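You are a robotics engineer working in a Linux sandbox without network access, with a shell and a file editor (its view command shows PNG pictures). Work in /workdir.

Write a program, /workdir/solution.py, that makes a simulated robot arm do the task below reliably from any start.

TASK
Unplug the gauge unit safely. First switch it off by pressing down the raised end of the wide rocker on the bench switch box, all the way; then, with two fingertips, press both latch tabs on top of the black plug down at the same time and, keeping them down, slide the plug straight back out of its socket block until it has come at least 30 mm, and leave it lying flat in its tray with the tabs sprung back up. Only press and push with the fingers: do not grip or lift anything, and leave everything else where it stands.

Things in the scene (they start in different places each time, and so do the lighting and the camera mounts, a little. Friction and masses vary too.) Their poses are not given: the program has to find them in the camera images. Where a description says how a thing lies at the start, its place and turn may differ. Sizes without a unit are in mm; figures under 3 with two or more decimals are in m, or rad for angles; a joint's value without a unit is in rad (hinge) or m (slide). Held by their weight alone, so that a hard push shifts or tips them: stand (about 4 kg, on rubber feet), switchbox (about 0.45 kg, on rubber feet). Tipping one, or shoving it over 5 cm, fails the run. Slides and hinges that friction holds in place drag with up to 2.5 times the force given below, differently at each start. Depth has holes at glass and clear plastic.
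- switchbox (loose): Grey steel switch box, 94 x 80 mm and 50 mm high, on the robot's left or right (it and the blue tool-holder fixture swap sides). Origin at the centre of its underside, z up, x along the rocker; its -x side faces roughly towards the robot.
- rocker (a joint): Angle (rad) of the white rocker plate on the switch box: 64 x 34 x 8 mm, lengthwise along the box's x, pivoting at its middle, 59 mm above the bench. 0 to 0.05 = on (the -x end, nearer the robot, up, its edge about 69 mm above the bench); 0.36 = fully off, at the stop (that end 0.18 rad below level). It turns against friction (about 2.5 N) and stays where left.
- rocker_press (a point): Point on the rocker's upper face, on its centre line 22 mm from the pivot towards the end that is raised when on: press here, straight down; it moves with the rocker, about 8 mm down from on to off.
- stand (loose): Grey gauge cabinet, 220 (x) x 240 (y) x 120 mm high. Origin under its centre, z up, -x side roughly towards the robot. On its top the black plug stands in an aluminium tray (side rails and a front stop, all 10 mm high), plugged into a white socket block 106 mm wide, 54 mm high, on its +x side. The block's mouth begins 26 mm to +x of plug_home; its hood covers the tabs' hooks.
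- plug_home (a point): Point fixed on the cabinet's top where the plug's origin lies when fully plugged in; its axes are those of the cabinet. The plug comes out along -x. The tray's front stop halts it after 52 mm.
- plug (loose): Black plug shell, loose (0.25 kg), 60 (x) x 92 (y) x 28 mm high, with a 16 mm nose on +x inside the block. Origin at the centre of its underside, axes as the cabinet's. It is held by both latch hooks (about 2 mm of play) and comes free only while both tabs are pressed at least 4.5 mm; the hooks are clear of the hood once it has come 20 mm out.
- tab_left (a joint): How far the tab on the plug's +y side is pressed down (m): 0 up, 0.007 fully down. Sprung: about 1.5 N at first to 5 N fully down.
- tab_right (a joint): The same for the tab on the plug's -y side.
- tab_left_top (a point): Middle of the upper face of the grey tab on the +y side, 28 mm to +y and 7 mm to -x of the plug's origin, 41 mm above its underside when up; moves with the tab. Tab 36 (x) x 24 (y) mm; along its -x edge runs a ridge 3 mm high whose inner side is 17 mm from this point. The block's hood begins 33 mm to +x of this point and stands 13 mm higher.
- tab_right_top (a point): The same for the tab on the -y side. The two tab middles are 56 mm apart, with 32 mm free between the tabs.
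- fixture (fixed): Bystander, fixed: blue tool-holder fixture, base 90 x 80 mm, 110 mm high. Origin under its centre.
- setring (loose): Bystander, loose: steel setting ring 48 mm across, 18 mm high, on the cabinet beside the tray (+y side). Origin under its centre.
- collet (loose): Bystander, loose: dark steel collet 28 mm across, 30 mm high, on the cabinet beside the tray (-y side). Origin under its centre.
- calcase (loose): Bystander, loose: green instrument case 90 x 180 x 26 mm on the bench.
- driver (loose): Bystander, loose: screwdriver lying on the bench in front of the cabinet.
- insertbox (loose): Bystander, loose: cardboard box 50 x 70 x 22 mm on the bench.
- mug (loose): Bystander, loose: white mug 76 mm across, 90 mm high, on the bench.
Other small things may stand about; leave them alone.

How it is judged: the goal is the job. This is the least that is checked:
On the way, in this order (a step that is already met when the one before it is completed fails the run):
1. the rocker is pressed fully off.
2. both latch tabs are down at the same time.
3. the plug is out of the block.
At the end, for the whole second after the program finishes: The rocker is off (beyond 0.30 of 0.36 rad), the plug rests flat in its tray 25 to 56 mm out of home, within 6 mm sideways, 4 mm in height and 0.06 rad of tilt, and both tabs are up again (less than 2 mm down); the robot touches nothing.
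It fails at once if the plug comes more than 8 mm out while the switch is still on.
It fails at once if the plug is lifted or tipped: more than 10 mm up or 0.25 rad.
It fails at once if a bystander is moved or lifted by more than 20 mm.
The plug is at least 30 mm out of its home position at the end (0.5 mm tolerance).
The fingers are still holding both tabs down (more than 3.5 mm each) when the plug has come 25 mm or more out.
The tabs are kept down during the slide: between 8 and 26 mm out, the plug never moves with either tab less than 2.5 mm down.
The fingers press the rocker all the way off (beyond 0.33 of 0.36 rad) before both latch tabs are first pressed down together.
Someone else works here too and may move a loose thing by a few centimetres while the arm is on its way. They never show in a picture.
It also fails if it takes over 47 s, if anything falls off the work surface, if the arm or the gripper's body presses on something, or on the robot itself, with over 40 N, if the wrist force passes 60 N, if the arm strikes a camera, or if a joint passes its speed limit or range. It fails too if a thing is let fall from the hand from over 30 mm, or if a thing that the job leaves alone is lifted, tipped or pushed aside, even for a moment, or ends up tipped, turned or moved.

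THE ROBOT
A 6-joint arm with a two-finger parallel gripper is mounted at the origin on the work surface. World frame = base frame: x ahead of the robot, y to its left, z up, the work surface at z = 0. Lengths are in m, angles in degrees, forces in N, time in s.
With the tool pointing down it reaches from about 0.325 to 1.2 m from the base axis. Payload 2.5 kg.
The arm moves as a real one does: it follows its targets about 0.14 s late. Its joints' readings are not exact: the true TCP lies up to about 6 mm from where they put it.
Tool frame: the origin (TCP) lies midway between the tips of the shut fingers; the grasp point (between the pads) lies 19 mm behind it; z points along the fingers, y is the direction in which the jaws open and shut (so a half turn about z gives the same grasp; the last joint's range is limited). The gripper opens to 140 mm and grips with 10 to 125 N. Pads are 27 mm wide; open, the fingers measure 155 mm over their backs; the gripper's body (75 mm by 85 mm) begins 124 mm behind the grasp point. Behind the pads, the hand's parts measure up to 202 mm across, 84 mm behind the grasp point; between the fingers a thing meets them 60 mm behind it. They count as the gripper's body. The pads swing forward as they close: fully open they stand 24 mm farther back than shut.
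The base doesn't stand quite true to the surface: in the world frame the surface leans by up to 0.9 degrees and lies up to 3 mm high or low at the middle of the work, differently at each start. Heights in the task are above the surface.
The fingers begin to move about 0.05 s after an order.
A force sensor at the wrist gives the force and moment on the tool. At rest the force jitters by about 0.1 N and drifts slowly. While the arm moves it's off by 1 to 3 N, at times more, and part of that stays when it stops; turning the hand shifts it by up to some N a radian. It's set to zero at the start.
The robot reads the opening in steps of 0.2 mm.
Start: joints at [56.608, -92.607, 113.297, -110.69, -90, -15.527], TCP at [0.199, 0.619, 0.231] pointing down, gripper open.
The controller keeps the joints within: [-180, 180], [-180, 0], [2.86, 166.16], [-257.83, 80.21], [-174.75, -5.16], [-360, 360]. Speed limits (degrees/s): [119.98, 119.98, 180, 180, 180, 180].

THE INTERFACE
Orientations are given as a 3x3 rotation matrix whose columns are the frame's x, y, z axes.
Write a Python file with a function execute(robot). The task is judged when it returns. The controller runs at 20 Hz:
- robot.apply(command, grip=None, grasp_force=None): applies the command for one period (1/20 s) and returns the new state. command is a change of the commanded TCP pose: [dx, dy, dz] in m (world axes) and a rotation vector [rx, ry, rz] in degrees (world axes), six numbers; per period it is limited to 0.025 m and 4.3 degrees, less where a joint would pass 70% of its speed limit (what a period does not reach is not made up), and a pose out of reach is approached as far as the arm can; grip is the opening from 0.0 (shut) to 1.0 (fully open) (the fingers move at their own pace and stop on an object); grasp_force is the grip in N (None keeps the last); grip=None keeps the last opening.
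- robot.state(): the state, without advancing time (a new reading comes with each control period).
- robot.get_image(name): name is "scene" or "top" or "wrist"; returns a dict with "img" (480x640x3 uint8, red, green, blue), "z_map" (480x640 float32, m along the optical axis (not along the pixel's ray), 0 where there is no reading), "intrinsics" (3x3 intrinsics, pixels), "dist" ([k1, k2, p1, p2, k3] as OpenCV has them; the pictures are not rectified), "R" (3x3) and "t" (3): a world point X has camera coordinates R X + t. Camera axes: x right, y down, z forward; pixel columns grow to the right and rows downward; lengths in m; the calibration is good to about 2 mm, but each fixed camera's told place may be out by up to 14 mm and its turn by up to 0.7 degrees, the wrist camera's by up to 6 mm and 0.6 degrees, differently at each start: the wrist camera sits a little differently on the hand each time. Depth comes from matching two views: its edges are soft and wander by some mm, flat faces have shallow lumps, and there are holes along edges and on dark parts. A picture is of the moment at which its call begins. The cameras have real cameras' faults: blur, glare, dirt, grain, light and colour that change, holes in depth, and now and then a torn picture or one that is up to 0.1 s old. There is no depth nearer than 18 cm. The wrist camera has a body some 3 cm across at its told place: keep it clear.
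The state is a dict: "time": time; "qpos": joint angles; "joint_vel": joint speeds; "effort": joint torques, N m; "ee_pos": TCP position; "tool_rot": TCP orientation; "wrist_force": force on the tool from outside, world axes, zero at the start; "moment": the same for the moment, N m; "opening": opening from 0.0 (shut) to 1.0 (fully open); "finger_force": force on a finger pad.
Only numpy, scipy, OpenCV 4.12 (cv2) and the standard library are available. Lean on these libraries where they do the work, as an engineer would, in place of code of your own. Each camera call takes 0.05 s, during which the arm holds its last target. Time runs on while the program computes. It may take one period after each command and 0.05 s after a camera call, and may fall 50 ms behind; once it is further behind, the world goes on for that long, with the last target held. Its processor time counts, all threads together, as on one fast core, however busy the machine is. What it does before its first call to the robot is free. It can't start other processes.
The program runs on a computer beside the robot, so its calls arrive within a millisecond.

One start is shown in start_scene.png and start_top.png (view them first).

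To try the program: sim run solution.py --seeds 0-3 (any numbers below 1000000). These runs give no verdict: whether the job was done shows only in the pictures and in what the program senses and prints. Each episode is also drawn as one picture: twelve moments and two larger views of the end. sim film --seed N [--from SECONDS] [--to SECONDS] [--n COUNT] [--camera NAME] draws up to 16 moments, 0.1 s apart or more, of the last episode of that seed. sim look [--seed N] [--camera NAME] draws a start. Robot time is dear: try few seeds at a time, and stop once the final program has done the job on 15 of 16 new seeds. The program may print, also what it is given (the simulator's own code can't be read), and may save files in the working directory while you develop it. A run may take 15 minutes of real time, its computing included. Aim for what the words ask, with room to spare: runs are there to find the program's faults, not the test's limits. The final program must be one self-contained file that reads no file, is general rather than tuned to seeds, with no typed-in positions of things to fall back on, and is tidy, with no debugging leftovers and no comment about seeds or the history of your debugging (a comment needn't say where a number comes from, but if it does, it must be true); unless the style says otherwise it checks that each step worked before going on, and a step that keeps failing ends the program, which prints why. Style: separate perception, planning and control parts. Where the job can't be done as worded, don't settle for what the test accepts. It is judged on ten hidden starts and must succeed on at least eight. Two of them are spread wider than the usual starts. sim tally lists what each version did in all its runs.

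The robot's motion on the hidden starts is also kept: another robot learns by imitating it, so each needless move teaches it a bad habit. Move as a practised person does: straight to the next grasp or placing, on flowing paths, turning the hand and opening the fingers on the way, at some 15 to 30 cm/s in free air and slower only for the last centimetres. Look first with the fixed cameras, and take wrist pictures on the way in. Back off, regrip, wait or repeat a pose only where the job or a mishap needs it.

View /workdir/start_scene.png

View /workdir/start_top.png

```bash
cd /workdir; ls -la; sim --help; sim run --help; sim look --help; sim film --help; nproc; python3 -c "import numpy,scipy,cv2;print(numpy.__version__,scipy.__version__,cv2.__version__)"; python3 -c "import matplotlib"
```

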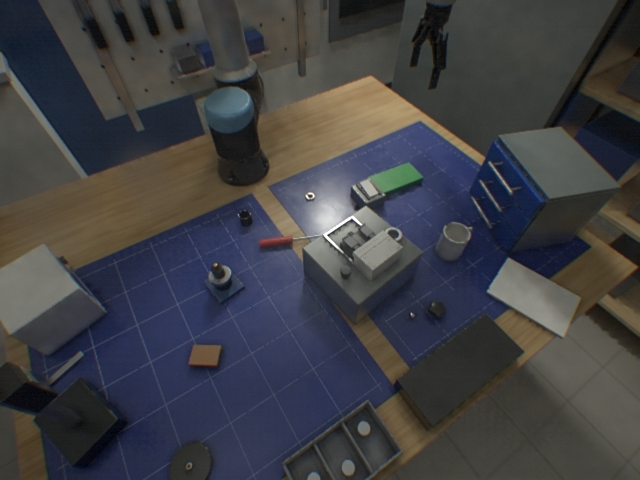

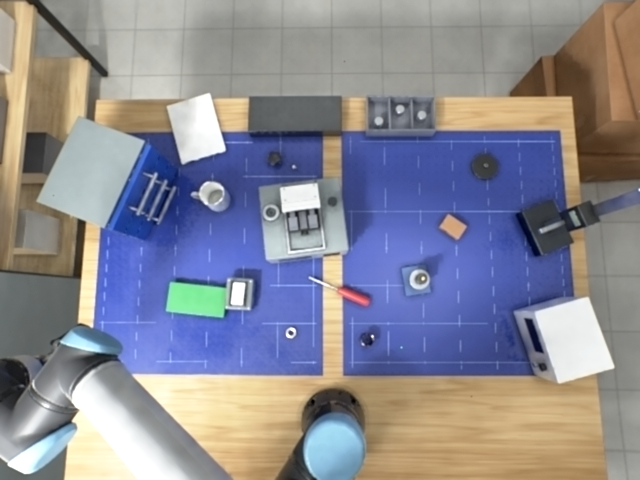

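```text
total 724
drwxr-xr-x  3 agent agent   4096 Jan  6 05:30 .
drwxr-xr-x 23 root  root    4096 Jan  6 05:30 ..
drwxr-xr-x  2 agent agent   4096 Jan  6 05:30 pics
-rw-r--r--  1 agent agent 372722 Jan  1  1970 start_scene.png
-rw-r--r--  1 agent agent 352538 Jan  1  1970 start_top.png
usage: sim [-h] {run,look,film,tally} ...

positional arguments:
  {run,look,film,tally}

options:
  -h, --help            show this help message and exit
usage: sim run [-h] [--seeds SEEDS] [--film] program

positional arguments:
  program

options:
  -h, --help     show this help message and exit
  --seeds SEEDS
  --film
usage: sim look [-h] [--seed SEED] [--camera CAMERA]

options:
  -h, --help       show this help message and exit
  --seed SEED
  --camera CAMERA
usage: sim film [-h] [--seed SEED] [--from START] [--to STOP] [--n N]
                [--camera CAMERA]

options:
  -h, --help       show this help message and exit
  --seed SEED
  --from START
  --to STOP
  --n N
  --camera CAMERA
4
2.3.5 1.16.1 4.12.0
Traceback (most recent call last):
  File "<string>", line 1, in <module>
    import matplotlib
ModuleNotFoundError: No module named 'matplotlib'
```

```bash
cd /workdir; mkdir -p data; cat > cap.py <<'E'
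import numpy as np, pickle, time, os
def execute(robot):
    d={n:robot.get_image(n) for n in ("top","scene","wrist")}
    d['state']=robot.state()
    k=len(os.listdir('data'))
    pickle.dump(d,open(f'data/cap_{time.time():.3f}.pkl','wb'))
    np.set_printoptions(precision=4,suppress=True)
    print(d['state'])
    for n in ("top","scene","wrist"):
        c=d[n]; print(n,c['intrinsics'].ravel(),c['dist'],-c['R'].T@c['t'],c['R'].ravel())
E
sim run cap.py --seeds 0-5; ls data pics
```

```text
seed 0: ran (1.45 s)
  peaks (forces smoothed over 0.04 s; joint_speed as a share of its limit): {'wrist_N': 0.03, 'joint_speed': 0.0}
  printed:
    {'time': 0.15, 'qpos': array([  56.6077,  -92.6062,  113.2964, -110.6915,  -89.9999,  -15.5267]), 'joint_vel': array([-0.0143,  0.0083,  0.05  ,  0.0318, -0.0367,  0.023 ]), 'effort': array([  0.0332, -41.169 , -44.4738,  -4.2365,  -0.0173,  -0.0068]), 'ee_pos': array([0.1994, 0.6187, 0.2312]), 'tool_rot': array([[ 0.3068,  0.9518,  0.    ],
           [ 0.9518, -0.3068,  0.    ],
           [ 0.    ,  0.    , -1.    ]]), 'wrist_force': array([-0.0045,  0.0448, -0.0451]), 'moment': array([ 0.003 , -0.0107,  0.0038]), 'finger_force': 0.0, 'opening': 1.0002142857142857}
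    top [426.16   0.   319.5    0.   426.16 239.5    0.     0.     1.  ] [-0.05  0.06  0.    0.    0.  ] [0.346  0.0079 1.3082] [-0.013  -0.9999 -0.0073 -0.9882  0.014  -0.1525  0.1526  0.0052 -0.9883]
    scene [349.3467   0.     323.38     0.     349.3467 243.4867   0.       0.
       1.    ] [0. 0. 0. 0. 0.] [ 0.9698 -0.3034  0.915 ] [ 0.5738  0.8189  0.011   0.6699 -0.4616 -0.5814 -0.471   0.341  -0.8135]
    wrist [389.89   0.   322.25   0.   389.47 238.93   0.     0.     1.  ] [-0.055   0.063  -0.001   0.0001 -0.0207] [0.2126 0.6873 0.455 ] [ 0.9522 -0.3056 -0.0001 -0.2989 -0.9313  0.2081 -0.0637 -0.1981 -0.9781]
seed 1: ran (1.45 s)
  peaks (forces smoothed over 0.04 s; joint_speed as a share of its limit): {'wrist_N': 0.04, 'joint_speed': 0.0}
  printed:
    {'time': 0.15, 'qpos': array([  56.6088,  -92.6066,  113.2954, -110.6867,  -90.0004,  -15.5268]), 'joint_vel': array([-0.0555,  0.1267, -0.0337, -0.0094,  0.0192, -0.1108]), 'effort': array([ -0.6844, -40.0325, -44.7247,  -4.2867,  -0.0286,  -0.0005]), 'ee_pos': array([0.1994, 0.6187, 0.2312]), 'tool_rot': array([[ 0.3068,  0.9518, -0.    ],
           [ 0.9518, -0.3068, -0.    ],
           [-0.    , -0.    , -1.    ]]), 'wrist_force': array([ 0.0329, -0.0191, -0.0242]), 'moment': array([ 0.0104, -0.0031,  0.0103]), 'finger_force': 0.0, 'opening': 1.0002142857142857}
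    top [426.16   0.   319.5    0.   426.16 239.5    0.     0.     1.  ] [-0.05  0.06  0.    0.    0.  ] [0.3338 0.0331 1.3232] [-0.0201 -0.9998 -0.0072 -0.9887  0.0209 -0.1484  0.1485  0.0042 -0.9889]
    scene [349.3467   0.     323.38     0.     349.3467 243.4867   0.       0.
       1.    ] [0. 0. 0. 0. 0.] [ 0.987  -0.3164  0.8651] [ 0.5999  0.8001  0.0001  0.6337 -0.4751 -0.6105 -0.4884  0.3663 -0.792 ]
    wrist [389.89   0.   322.25   0.   389.47 238.93   0.     0.     1.  ] [-0.055   0.063  -0.001   0.0001 -0.0207] [0.2126 0.6873 0.455 ] [ 0.9522 -0.3056 -0.0001 -0.2989 -0.9313  0.2081 -0.0637 -0.1981 -0.9781]
seed 2: ran (1.45 s)
  peaks (forces smoothed over 0.04 s; joint_speed as a share of its limit): {'wrist_N': 0.03, 'joint_speed': 0.0}
  printed:
    {'time': 0.15, 'qpos': array([  56.6108,  -92.6056,  113.2979, -110.6915,  -90.0031,  -15.5306]), 'joint_vel': array([-0.0853,  0.0573,  0.0843, -0.0576,  0.0683, -0.0416]), 'effort': array([  0.1777, -41.4262, -44.3979,  -4.229 ,  -0.0258,  -0.0066]), 'ee_pos': array([0.1994, 0.6187, 0.2312]), 'tool_rot': array([[ 0.3067,  0.9518,  0.    ],
           [ 0.9518, -0.3067, -0.    ],
           [-0.    ,  0.    , -1.    ]]), 'wrist_force': array([-0.0269, -0.0008, -0.0024]), 'moment': array([0.0016, 0.0152, 0.0015]), 'finger_force': 0.0, 'opening': 1.0002142857142857}
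    top [426.16   0.   319.5    0.   426.16 239.5    0.     0.     1.  ] [-0.05  0.06  0.    0.    0.  ] [0.3321 0.0308 1.3358] [ 0.0107 -0.9998  0.0137 -0.9866 -0.0128 -0.1625  0.1627 -0.0118 -0.9866]
    scene [349.3467   0.     323.38     0.     349.3467 243.4867   0.       0.
       1.    ] [0. 0. 0. 0. 0.] [ 0.9834 -0.2911  0.8895] [ 0.5607  0.828   0.0009  0.6756 -0.4569 -0.5786 -0.4787  0.325  -0.8156]
    wrist [389.89   0.   322.25   0.   389.47 238.93   0.     0.     1.  ] [-0.055   0.063  -0.001   0.0001 -0.0207] [0.2126 0.6873 0.455 ] [ 0.9522 -0.3056 -0.0001 -0.2989 -0.9313  0.2081 -0.0637 -0.1981 -0.9781]
seed 3: ran (1.45 s)
  peaks (forces smoothed over 0.04 s; joint_speed as a share of its limit): {'wrist_N': 0.04, 'joint_speed': 0.0}
  printed:
    {'time': 0.15, 'qpos': array([  56.6071,  -92.6047,  113.2973, -110.6896,  -89.9978,  -15.5269]), 'joint_vel': array([-0.0481, -0.0449,  0.0231,  0.0711,  0.025 , -0.0353]), 'effort': array([  0.7924, -41.5647, -44.3891,  -4.2103,   0.0232,   0.011 ]), 'ee_pos': array([0.1994, 0.6187, 0.2312]), 'tool_rot': array([[ 0.3068,  0.9518, -0.0001],
           [ 0.9518, -0.3068, -0.    ],
           [-0.    , -0.0001, -1.    ]]), 'wrist_force': array([-0.004 , -0.034 , -0.0171]), 'moment': array([ 0.0035,  0.0116, -0.0078]), 'finger_force': 0.0, 'opening': 1.0002142857142857}
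    top [426.16   0.   319.5    0.   426.16 239.5    0.     0.     1.  ] [-0.05  0.06  0.    0.    0.  ] [0.329  0.0235 1.3287] [ 0.0236 -0.9997 -0.006  -0.9894 -0.0225 -0.1436  0.1434  0.0093 -0.9896]
    scene [349.3467   0.     323.38     0.     349.3467 243.4867   0.       0.
       1.    ] [0. 0. 0. 0. 0.] [ 0.9748 -0.3007  0.898 ] [ 0.5674  0.8234  0.0069  0.6807 -0.4643 -0.5666 -0.4634  0.3262 -0.8239]
    wrist [389.89   0.   322.25   0.   389.47 238.93   0.     0.     1.  ] [-0.055   0.063  -0.001   0.0001 -0.0207] [0.2126 0.6873 0.455 ] [ 0.9522 -0.3056 -0.0001 -0.2989 -0.9313  0.2081 -0.0637 -0.1981 -0.9781]
seed 4: ran (1.45 s)
  peaks (forces smoothed over 0.04 s; joint_speed as a share of its limit): {'wrist_N': 0.03, 'joint_speed': 0.0}
  printed:
    {'time': 0.15, 'qpos': array([  56.6096,  -92.6055,  113.2946, -110.6898,  -89.9997,  -15.5287]), 'joint_vel': array([ 0.0046, -0.0479, -0.0983,  0.0437, -0.0223, -0.0451]), 'effort': array([ -0.4894, -40.0786, -44.7171,  -4.2757,  -0.0087,  -0.0127]), 'ee_pos': array([0.1994, 0.6187, 0.2312]), 'tool_rot': array([[ 0.3067,  0.9518,  0.    ],
           [ 0.9518, -0.3067,  0.    ],
           [ 0.    , -0.    , -1.    ]]), 'wrist_force': array([ 0.0379, -0.0203,  0.0567]), 'moment': array([-0.0098, -0.0014, -0.0009]), 'finger_force': 0.0, 'opening': 1.0002142857142857}
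    top [426.16   0.   319.5    0.   426.16 239.5    0.     0.     1.  ] [-0.05  0.06  0.    0.    0.  ] [0.3332 0.0221 1.3232] [ 0.0077 -0.9999 -0.0138 -0.9878 -0.0055 -0.1556  0.1555  0.0148 -0.9877]
    scene [349.3467   0.     323.38     0.     349.3467 243.4867   0.       0.
       1.    ] [0. 0. 0. 0. 0.] [ 0.9919 -0.2719  0.9014] [ 0.5591  0.8289 -0.0193  0.6531 -0.4547 -0.6055 -0.5107  0.3259 -0.7956]
    wrist [389.89   0.   322.25   0.   389.47 238.93   0.     0.     1.  ] [-0.055   0.063  -0.001   0.0001 -0.0207] [0.2126 0.6873 0.455 ] [ 0.9522 -0.3056 -0.0001 -0.2989 -0.9313  0.2081 -0.0637 -0.1981 -0.9781]
seed 5: ran (1.45 s)
  peaks (forces smoothed over 0.04 s; joint_speed as a share of its limit): {'wrist_N': 0.03, 'joint_speed': 0.0}
  printed:
    {'time': 0.15, 'qpos': array([  56.6089,  -92.6068,  113.297 , -110.689 ,  -90.0013,  -15.5273]), 'joint_vel': array([ 0.0053,  0.0657,  0.0794,  0.1225, -0.0728, -0.037 ]), 'effort': array([  0.0449, -41.48  , -44.4116,  -4.2204,  -0.0247,  -0.0127]), 'ee_pos': array([0.1994, 0.6187, 0.2312]), 'tool_rot': array([[ 0.3068,  0.9518,  0.    ],
           [ 0.9518, -0.3068, -0.    ],
           [-0.    ,  0.    , -1.    ]]), 'wrist_force': array([-0.049 , -0.0565,  0.0158]), 'moment': array([ 0.0014, -0.0047,  0.0065]), 'finger_force': 0.0, 'opening': 1.0002142857142857}
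    top [426.16   0.   319.5    0.   426.16 239.5    0.     0.     1.  ] [-0.05  0.06  0.    0.    0.  ] [0.3336 0.0238 1.3088] [-0.0214 -0.9998  0.0028 -0.9885  0.0207 -0.1496  0.1495 -0.0059 -0.9887]
    scene [349.3467   0.     323.38     0.     349.3467 243.4867   0.       0.
       1.    ] [0. 0. 0. 0. 0.] [ 0.9801 -0.3152  0.8939] [ 0.5766  0.8169  0.016   0.668  -0.46   -0.5849 -0.4704  0.3479 -0.811 ]
    wrist [389.89   0.   322.25   0.   389.47 238.93   0.     0.     1.  ] [-0.055   0.063  -0.001   0.0001 -0.0207] [0.2126 0.6873 0.455 ] [ 0.9522 -0.3056 -0.0001 -0.2989 -0.9313  0.2081 -0.0637 -0.1981 -0.9781]
6 run
data:
cap_1799213447.852.pkl
cap_1799213447.864.pkl
cap_1799213447.871.pkl
cap_1799213447.949.pkl
cap_1799213451.891.pkl
cap_1799213452.016.pkl

pics:
```

```bash
cd /workdir; cat > v1.py <<'E'
import pickle,glob,cv2,numpy as np
fs=sorted(glob.glob('data/cap*'))
rows=[]
def cloud(c):
    h,w=c['z_map'].shape
    uv=np.stack(np.meshgrid(np.arange(w),np.arange(h)),-1).reshape(-1,1,2).astype(np.float32)
    n=cv2.undistortPoints(uv,c['intrinsics'],np.array(c['dist'],float)).reshape(h,w,2)
    P=np.dstack([n,np.ones((h,w))])*c['z_map'][...,None]
    return (P-c['t'])@c['R']
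for f in fs:
    d=pickle.load(open(f,'rb'));c=d['top']
    P=cloud(c); z=P[...,2]
    v=cv2.applyColorMap(np.clip((z+0.02)/0.22*255,0,255).astype(np.uint8),cv2.COLORMAP_TURBO); v[c['z_map']==0]=0
    sl=np.s_[130:370,150:510]
    rows.append(cv2.resize(np.hstack([c['img'][...,::-1][sl],v[sl]]),None,fx=2,fy=2,interpolation=cv2.INTER_CUBIC))
cv2.imwrite('pics/a.png',np.vstack(rows[:3]));cv2.imwrite('pics/b.png',np.vstack(rows[3:]))
cv2.imwrite('pics/c.png',d['wrist']['img'][...,::-1])
E
python3 v1.py
```

View /workdir/pics/a.png

View /workdir/pics/b.png

View /workdir/pics/c.png

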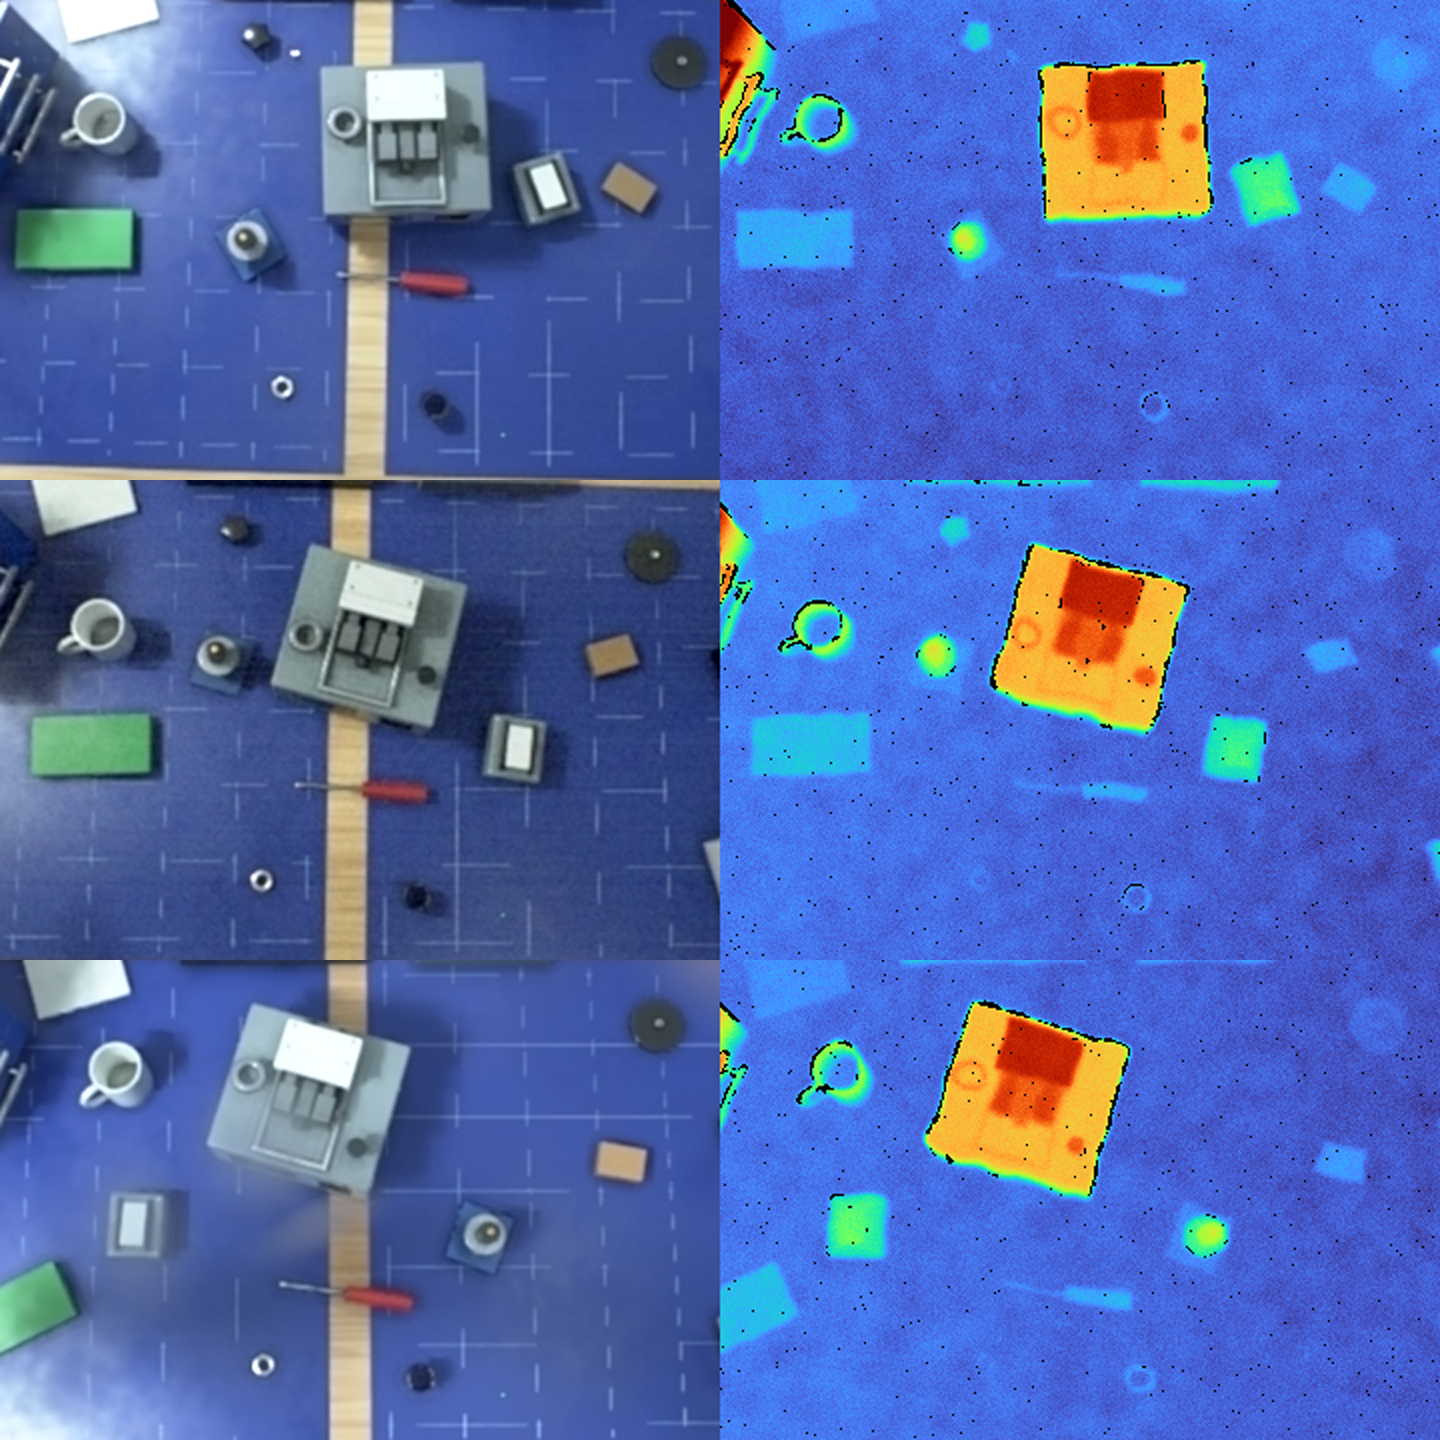

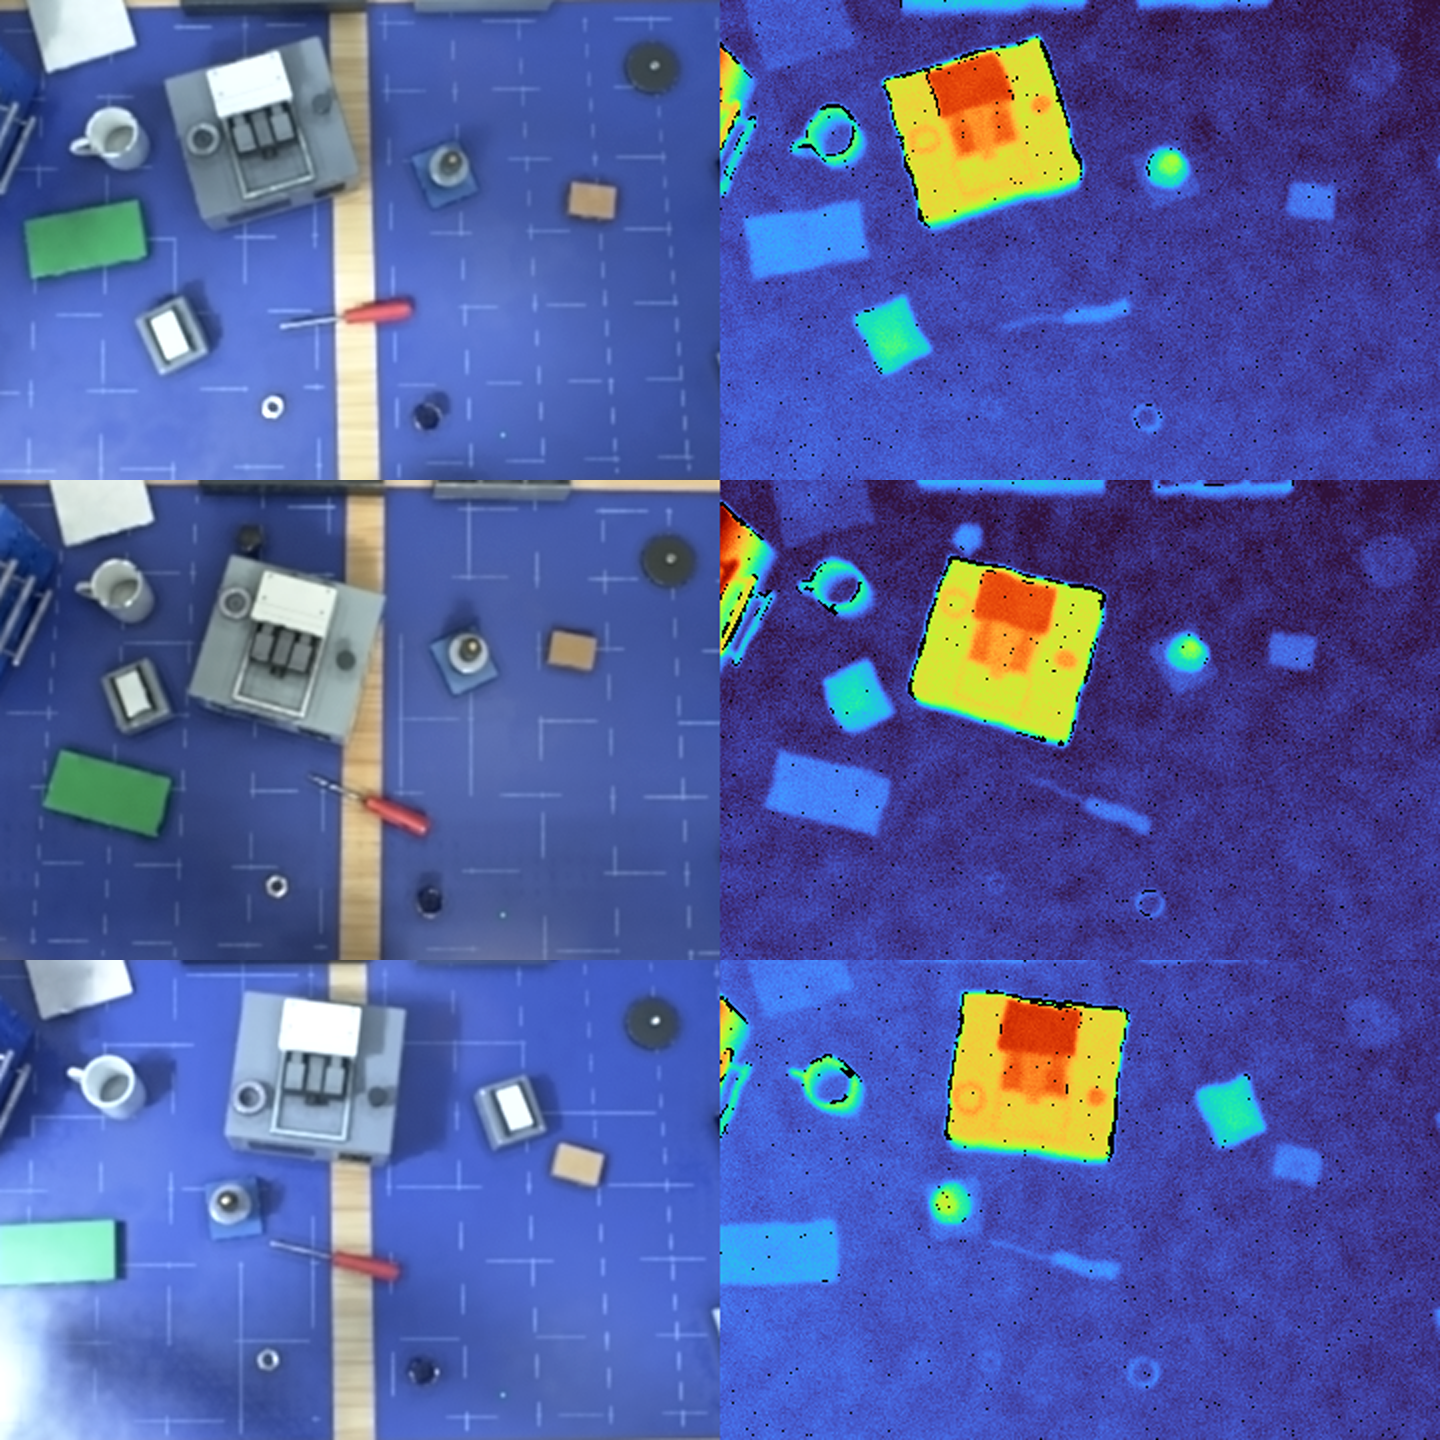

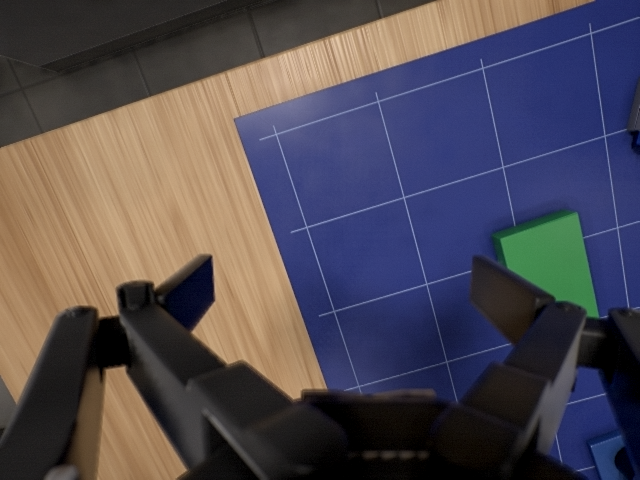

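```bash
cd /workdir; cat > v2.py <<'E'
import pickle,glob,cv2,numpy as np
fs=sorted(glob.glob('data/cap*'))
rows=[]
for f in fs:
    d=pickle.load(open(f,'rb'));c=d['wrist']
    z=c['z_map']
    v=cv2.applyColorMap(np.clip((z-0.17)/0.1*255,0,255).astype(np.uint8),cv2.COLORMAP_TURBO); v[z==0]=0
    im=(255*(c['img'][...,::-1]/255.)**0.6).astype(np.uint8)
    sl=np.s_[230:360,100:620]
    rows.append(cv2.resize(np.hstack([im[sl],v[sl]]),None,fx=1.6,fy=1.6,interpolation=cv2.INTER_NEAREST))
cv2.imwrite('pics/a.png',np.vstack(rows))
s=d['state'];print(c['R']@s['tool_rot'], s['tool_rot'].T@(-c['R'].T@c['t']-s['ee_pos']))
E
python3 v2.py
cat > coarse.py <<'E'
import numpy as np, cv2
def rays(c,step=1):
    h,w=c['z_map'].shape
    u,v=np.meshgrid(np.arange(0,w,step),np.arange(0,h,step))
    n=cv2.undistortPoints(np.stack([u,v],-1).reshape(-1,1,2).astype(np.float32),c['intrinsics'],np.array(c['dist'],float)).reshape(*u.shape,2)
    return np.dstack([n,np.ones(u.shape)])
def cloud(c,step=1):
    return (rays(c,step)*c['z_map'][::step,::step,None]-c['t'])@c['R']
def coarse(c):
    P=cloud(c); ok=c['z_map']>0
    area=ok&(P[...,0]>0.15)&(P[...,0]<0.95)&(abs(P[...,1])<0.6)
    Q=P[area][::13]; A=np.c_[Q[:,:2],np.ones(len(Q))]; co=np.array([0,0,np.median(Q[:,2])])
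    for tol in (.02,.01,.006):
        m=abs(Q[:,2]-A@co)<tol; co=np.linalg.lstsq(A[m],Q[m,2],rcond=None)[0]
    H=P[...,2]-P[...,:2]@co[:2]-co[2]
    out={}
    for name,lo,hi,size in (('cab',.105,.2,(.22,.24)),('box',.04,.08,(.08,.094)),('blk',.166,.19,(.07,.106))):
        m=(area&(H>lo)&(H<hi)).astype(np.uint8)
        m=cv2.morphologyEx(m,cv2.MORPH_CLOSE,np.ones((3,3)));m=cv2.morphologyEx(m,cv2.MORPH_OPEN,np.ones((5,5)))
        n,l=cv2.connectedComponents(m);best=[]
        for i in range(1,n):
            k=(l==i)&ok&(H>lo)&(H<hi)
            if k.sum()<100: continue
            r=cv2.minAreaRect(P[k][:,:2].astype(np.float32))
            best.append((np.abs(np.sort(r[1])-size).sum(),r,np.median(H[k]),k.sum()))
        best.sort(key=lambda b:b[0]); out[name]=best
    return co,out
if __name__=='__main__':
    import glob,pickle
    for f in sorted(glob.glob('data/cap*')):
        co,o=coarse(pickle.load(open(f,'rb'))['top']);print(co.round(4))
        for k,v in o.items():
            for b in v[:2]: print('  ',k,round(b[0],3),np.round(b[1][0],3),np.round(b[1][1],3),round(b[1][2]),round(b[2],4),b[3])
E
python3 coarse.py
```

View /workdir/pics/a.png

```text
[[ 1.24896863e-03  9.99999215e-01  1.01281017e-04]
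 [-9.78119685e-01  1.24271220e-03 -2.08039269e-01]
 [-2.08039232e-01  1.60769564e-04  9.78120469e-01]] [ 0.06937468 -0.00845801 -0.22377834]
[ 0.0126 -0.0035  0.0003]
   cab 0.004 [ 0.627 -0.056] [0.22  0.236] 2 0.1225 5708
   cab 0.185 [0.655 0.527] [0.049 0.254] 67 0.1695 1362
   box 0.003 [ 0.571 -0.277] [0.092 0.079] 14 0.0544 707
   box 0.069 [0.671 0.43 ] [0.039 0.066] 60 0.065 134
   blk 0.011 [ 0.673 -0.052] [0.068 0.096] 2 0.172 758
[0.0069 0.0128 0.0042]
   cab 0.007 [ 0.629 -0.028] [0.242 0.225] 75 0.1224 5751
   cab 0.185 [0.674 0.533] [0.051 0.256] 71 0.1697 1302
   box 0.006 [ 0.474 -0.253] [0.083 0.09 ] 79 0.0526 717
   box 0.082 [0.655 0.403] [0.029 0.064] 65 0.0673 116
   blk 0.009 [ 0.674 -0.039] [0.1   0.067] 77 0.1723 750
[-0.002   0.0104  0.0078]
   cab 0.01 [0.653 0.058] [0.238 0.227] 74 0.122 5989
   cab 0.18 [0.674 0.533] [0.058 0.257] 73 0.1684 1399
   box 0.01 [0.476 0.318] [0.078 0.087] 88 0.054 719
   box 0.067 [0.72  0.365] [0.034 0.073] 60 0.0656 153
   blk 0.005 [0.696 0.04 ] [0.103 0.072] 69 0.1731 851
   blk 0.067 [0.692 0.527] [0.029 0.079] 71 0.1771 139
[-0.0153  0.0089  0.0018]
   cab 0.004 [0.659 0.149] [0.224 0.24 ] 15 0.1221 5583
   cab 0.18 [0.663 0.544] [0.051 0.229] 72 0.1694 1180
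   box 0.005 [0.358 0.293] [0.096 0.077] 25 0.0536 740
   box 0.059 [ 0.586 -0.584] [0.078 0.037] 4 0.0496 244
   blk 0.009 [0.704 0.162] [0.067 0.101] 15 0.1719 730
[-0.011   0.0011 -0.0053]
   cab 0.006 [0.606 0.119] [0.242 0.224] 76 0.1219 5734
   cab 0.183 [0.661 0.537] [0.051 0.254] 72 0.1655 1309
   box 0.003 [0.539 0.357] [0.093 0.078] 26 0.0526 653
   box 0.052 [0.733 0.408] [0.048 0.074] 44 0.0642 184
   blk 0.001 [0.657 0.104] [0.107 0.069] 74 0.1725 780
[-0.0014  0.0139 -0.0008]
   cab 0.004 [0.673 0.048] [0.237 0.219] 82 0.1213 5635
   cab 0.183 [0.664 0.529] [0.055 0.258] 71 0.1699 1420
   box 0.006 [ 0.625 -0.248] [0.09  0.078] 16 0.0535 657
   box 0.071 [0.698 0.38 ] [0.037 0.067] 38 0.064 143
   blk 0.01 [0.718 0.041] [0.1   0.066] 81 0.1712 742
```

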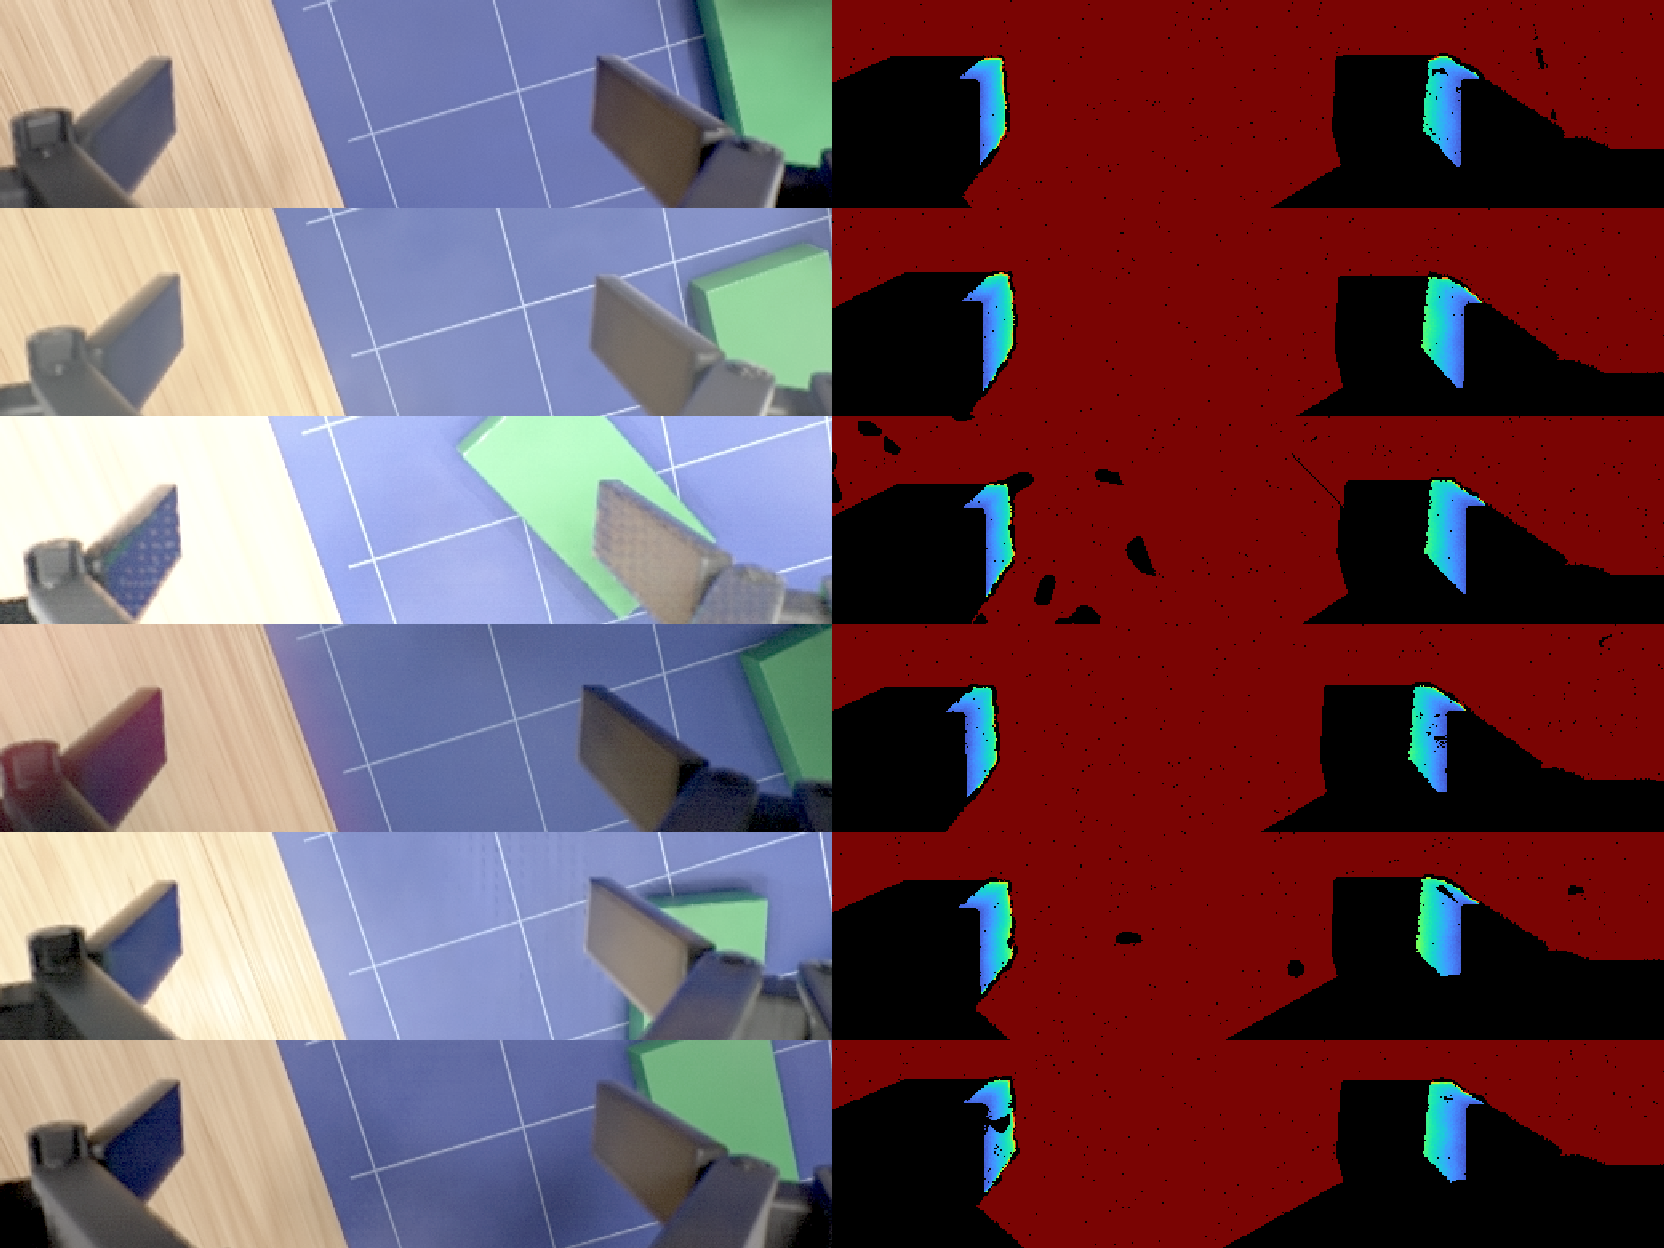

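```bash
cd /workdir; (sed '/^if __name__/,$d' coarse.py; cat <<'E'
import pickle,time
from scipy.spatial.transform import Rotation as Rot
def yawR(a): return np.array([[np.cos(a),np.sin(a),0],[np.sin(a),-np.cos(a),0],[0,0,-1]])
def execute(robot):
    log=[];ims=[]
    top=robot.get_image('top'); co,o=coarse(top)
    s=robot.state(); cur=[s['ee_pos'].copy(),np.arctan2(s['tool_rot'][1,0],s['tool_rot'][0,0])]
    def snap(tag):
        s=robot.state(); ims.append((tag,s,robot.get_image('wrist')))
    def go(p,a,T,g,every=0,tag=''):
        p0,a0=cur[0].copy(),cur[1]; n=int(T*20)
        for i in range(1,n+1):
            u=i/n;u=u**3*(10-15*u+6*u*u)
            q=p0+(p-p0)*u;b=a0+(a-a0)*u
            s=robot.apply(np.r_[q-cur[0],0,0,np.degrees(b-cur[1])],grip=g);cur[:]=q,b;log.append((q,b,s))
            if every and i%every==0: snap(tag)
    def hold(n,g):
        for i in range(n): log.append((cur[0],cur[1],robot.apply(np.zeros(6),grip=g)))
    def yaw(r,long):
        a=np.radians(r[2])+(0 if (r[1][0]>r[1][1])==long else np.pi/2)
        return (a+np.pi/2)%np.pi-np.pi/2
    snap('start')
    r=o['box'][0][1];a=yaw(r,True);b=np.r_[r[0],0]-0.022*np.array([np.cos(a),np.sin(a),0])
    go(b+[0,0,.23],a+np.pi/2,3,0.,10,'mv')
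    go(b+[0,0,.16],a+np.pi/2,.7,0.);hold(6,0.);snap('b16')
    go(b+[0,0,.11],a+np.pi/2,.7,0.,4,'mvb');hold(6,0.);snap('b11')
    go(b+[0,0,.085],a+np.pi/2,.5,0.);hold(6,0.);snap('b085')
    go(b+[0,0,.25],a+np.pi/2,1,.35)
    r=o['cab'][0][1];a=yaw(r,False);b=np.r_[r[0],0]-0.02*np.array([np.cos(a),np.sin(a),0])
    go(b+[0,0,.25],a,2,.35,8,'mv');hold(6,.35);snap('c25')
    go(b+[0,0,.195],a,.7,.35,4,'mvc');hold(6,.35);snap('c195')
    pickle.dump(dict(top=top,log=log,ims=ims),open(f'data/sv_{time.time():.3f}.pkl','wb'))
E
) > survey.py; sim run survey.py --seeds 0-2; ls data pics
```

```text
seed 0: ran (12.6 s)
  peaks (forces smoothed over 0.04 s; joint_speed as a share of its limit): {'wrist_N': 1.92, 'joint_speed': 0.34}
seed 1: ran (12.6 s)
  peaks (forces smoothed over 0.04 s; joint_speed as a share of its limit): {'wrist_N': 2.06, 'joint_speed': 0.39}
seed 2: ran (12.6 s)
  peaks (forces smoothed over 0.04 s; joint_speed as a share of its limit): {'wrist_N': 3.33, 'joint_speed': 0.66}
seed 0 drawn, picture: /workdir/pics/film_9_0.png
seed 1 drawn, picture: /workdir/pics/film_9_1.png
seed 2 drawn, picture: /workdir/pics/film_9_2.png
3 run
data:
cap_1799213447.852.pkl
cap_1799213447.864.pkl
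cap_1799213447.871.pkl
cap_1799213447.949.pkl
cap_1799213451.891.pkl
cap_1799213452.016.pkl
sv_1799213551.496.pkl
sv_1799213552.037.pkl
sv_1799213552.101.pkl

pics:
a.png
b.png
c.png
film_9_0.png
film_9_1.png
film_9_2.png
```

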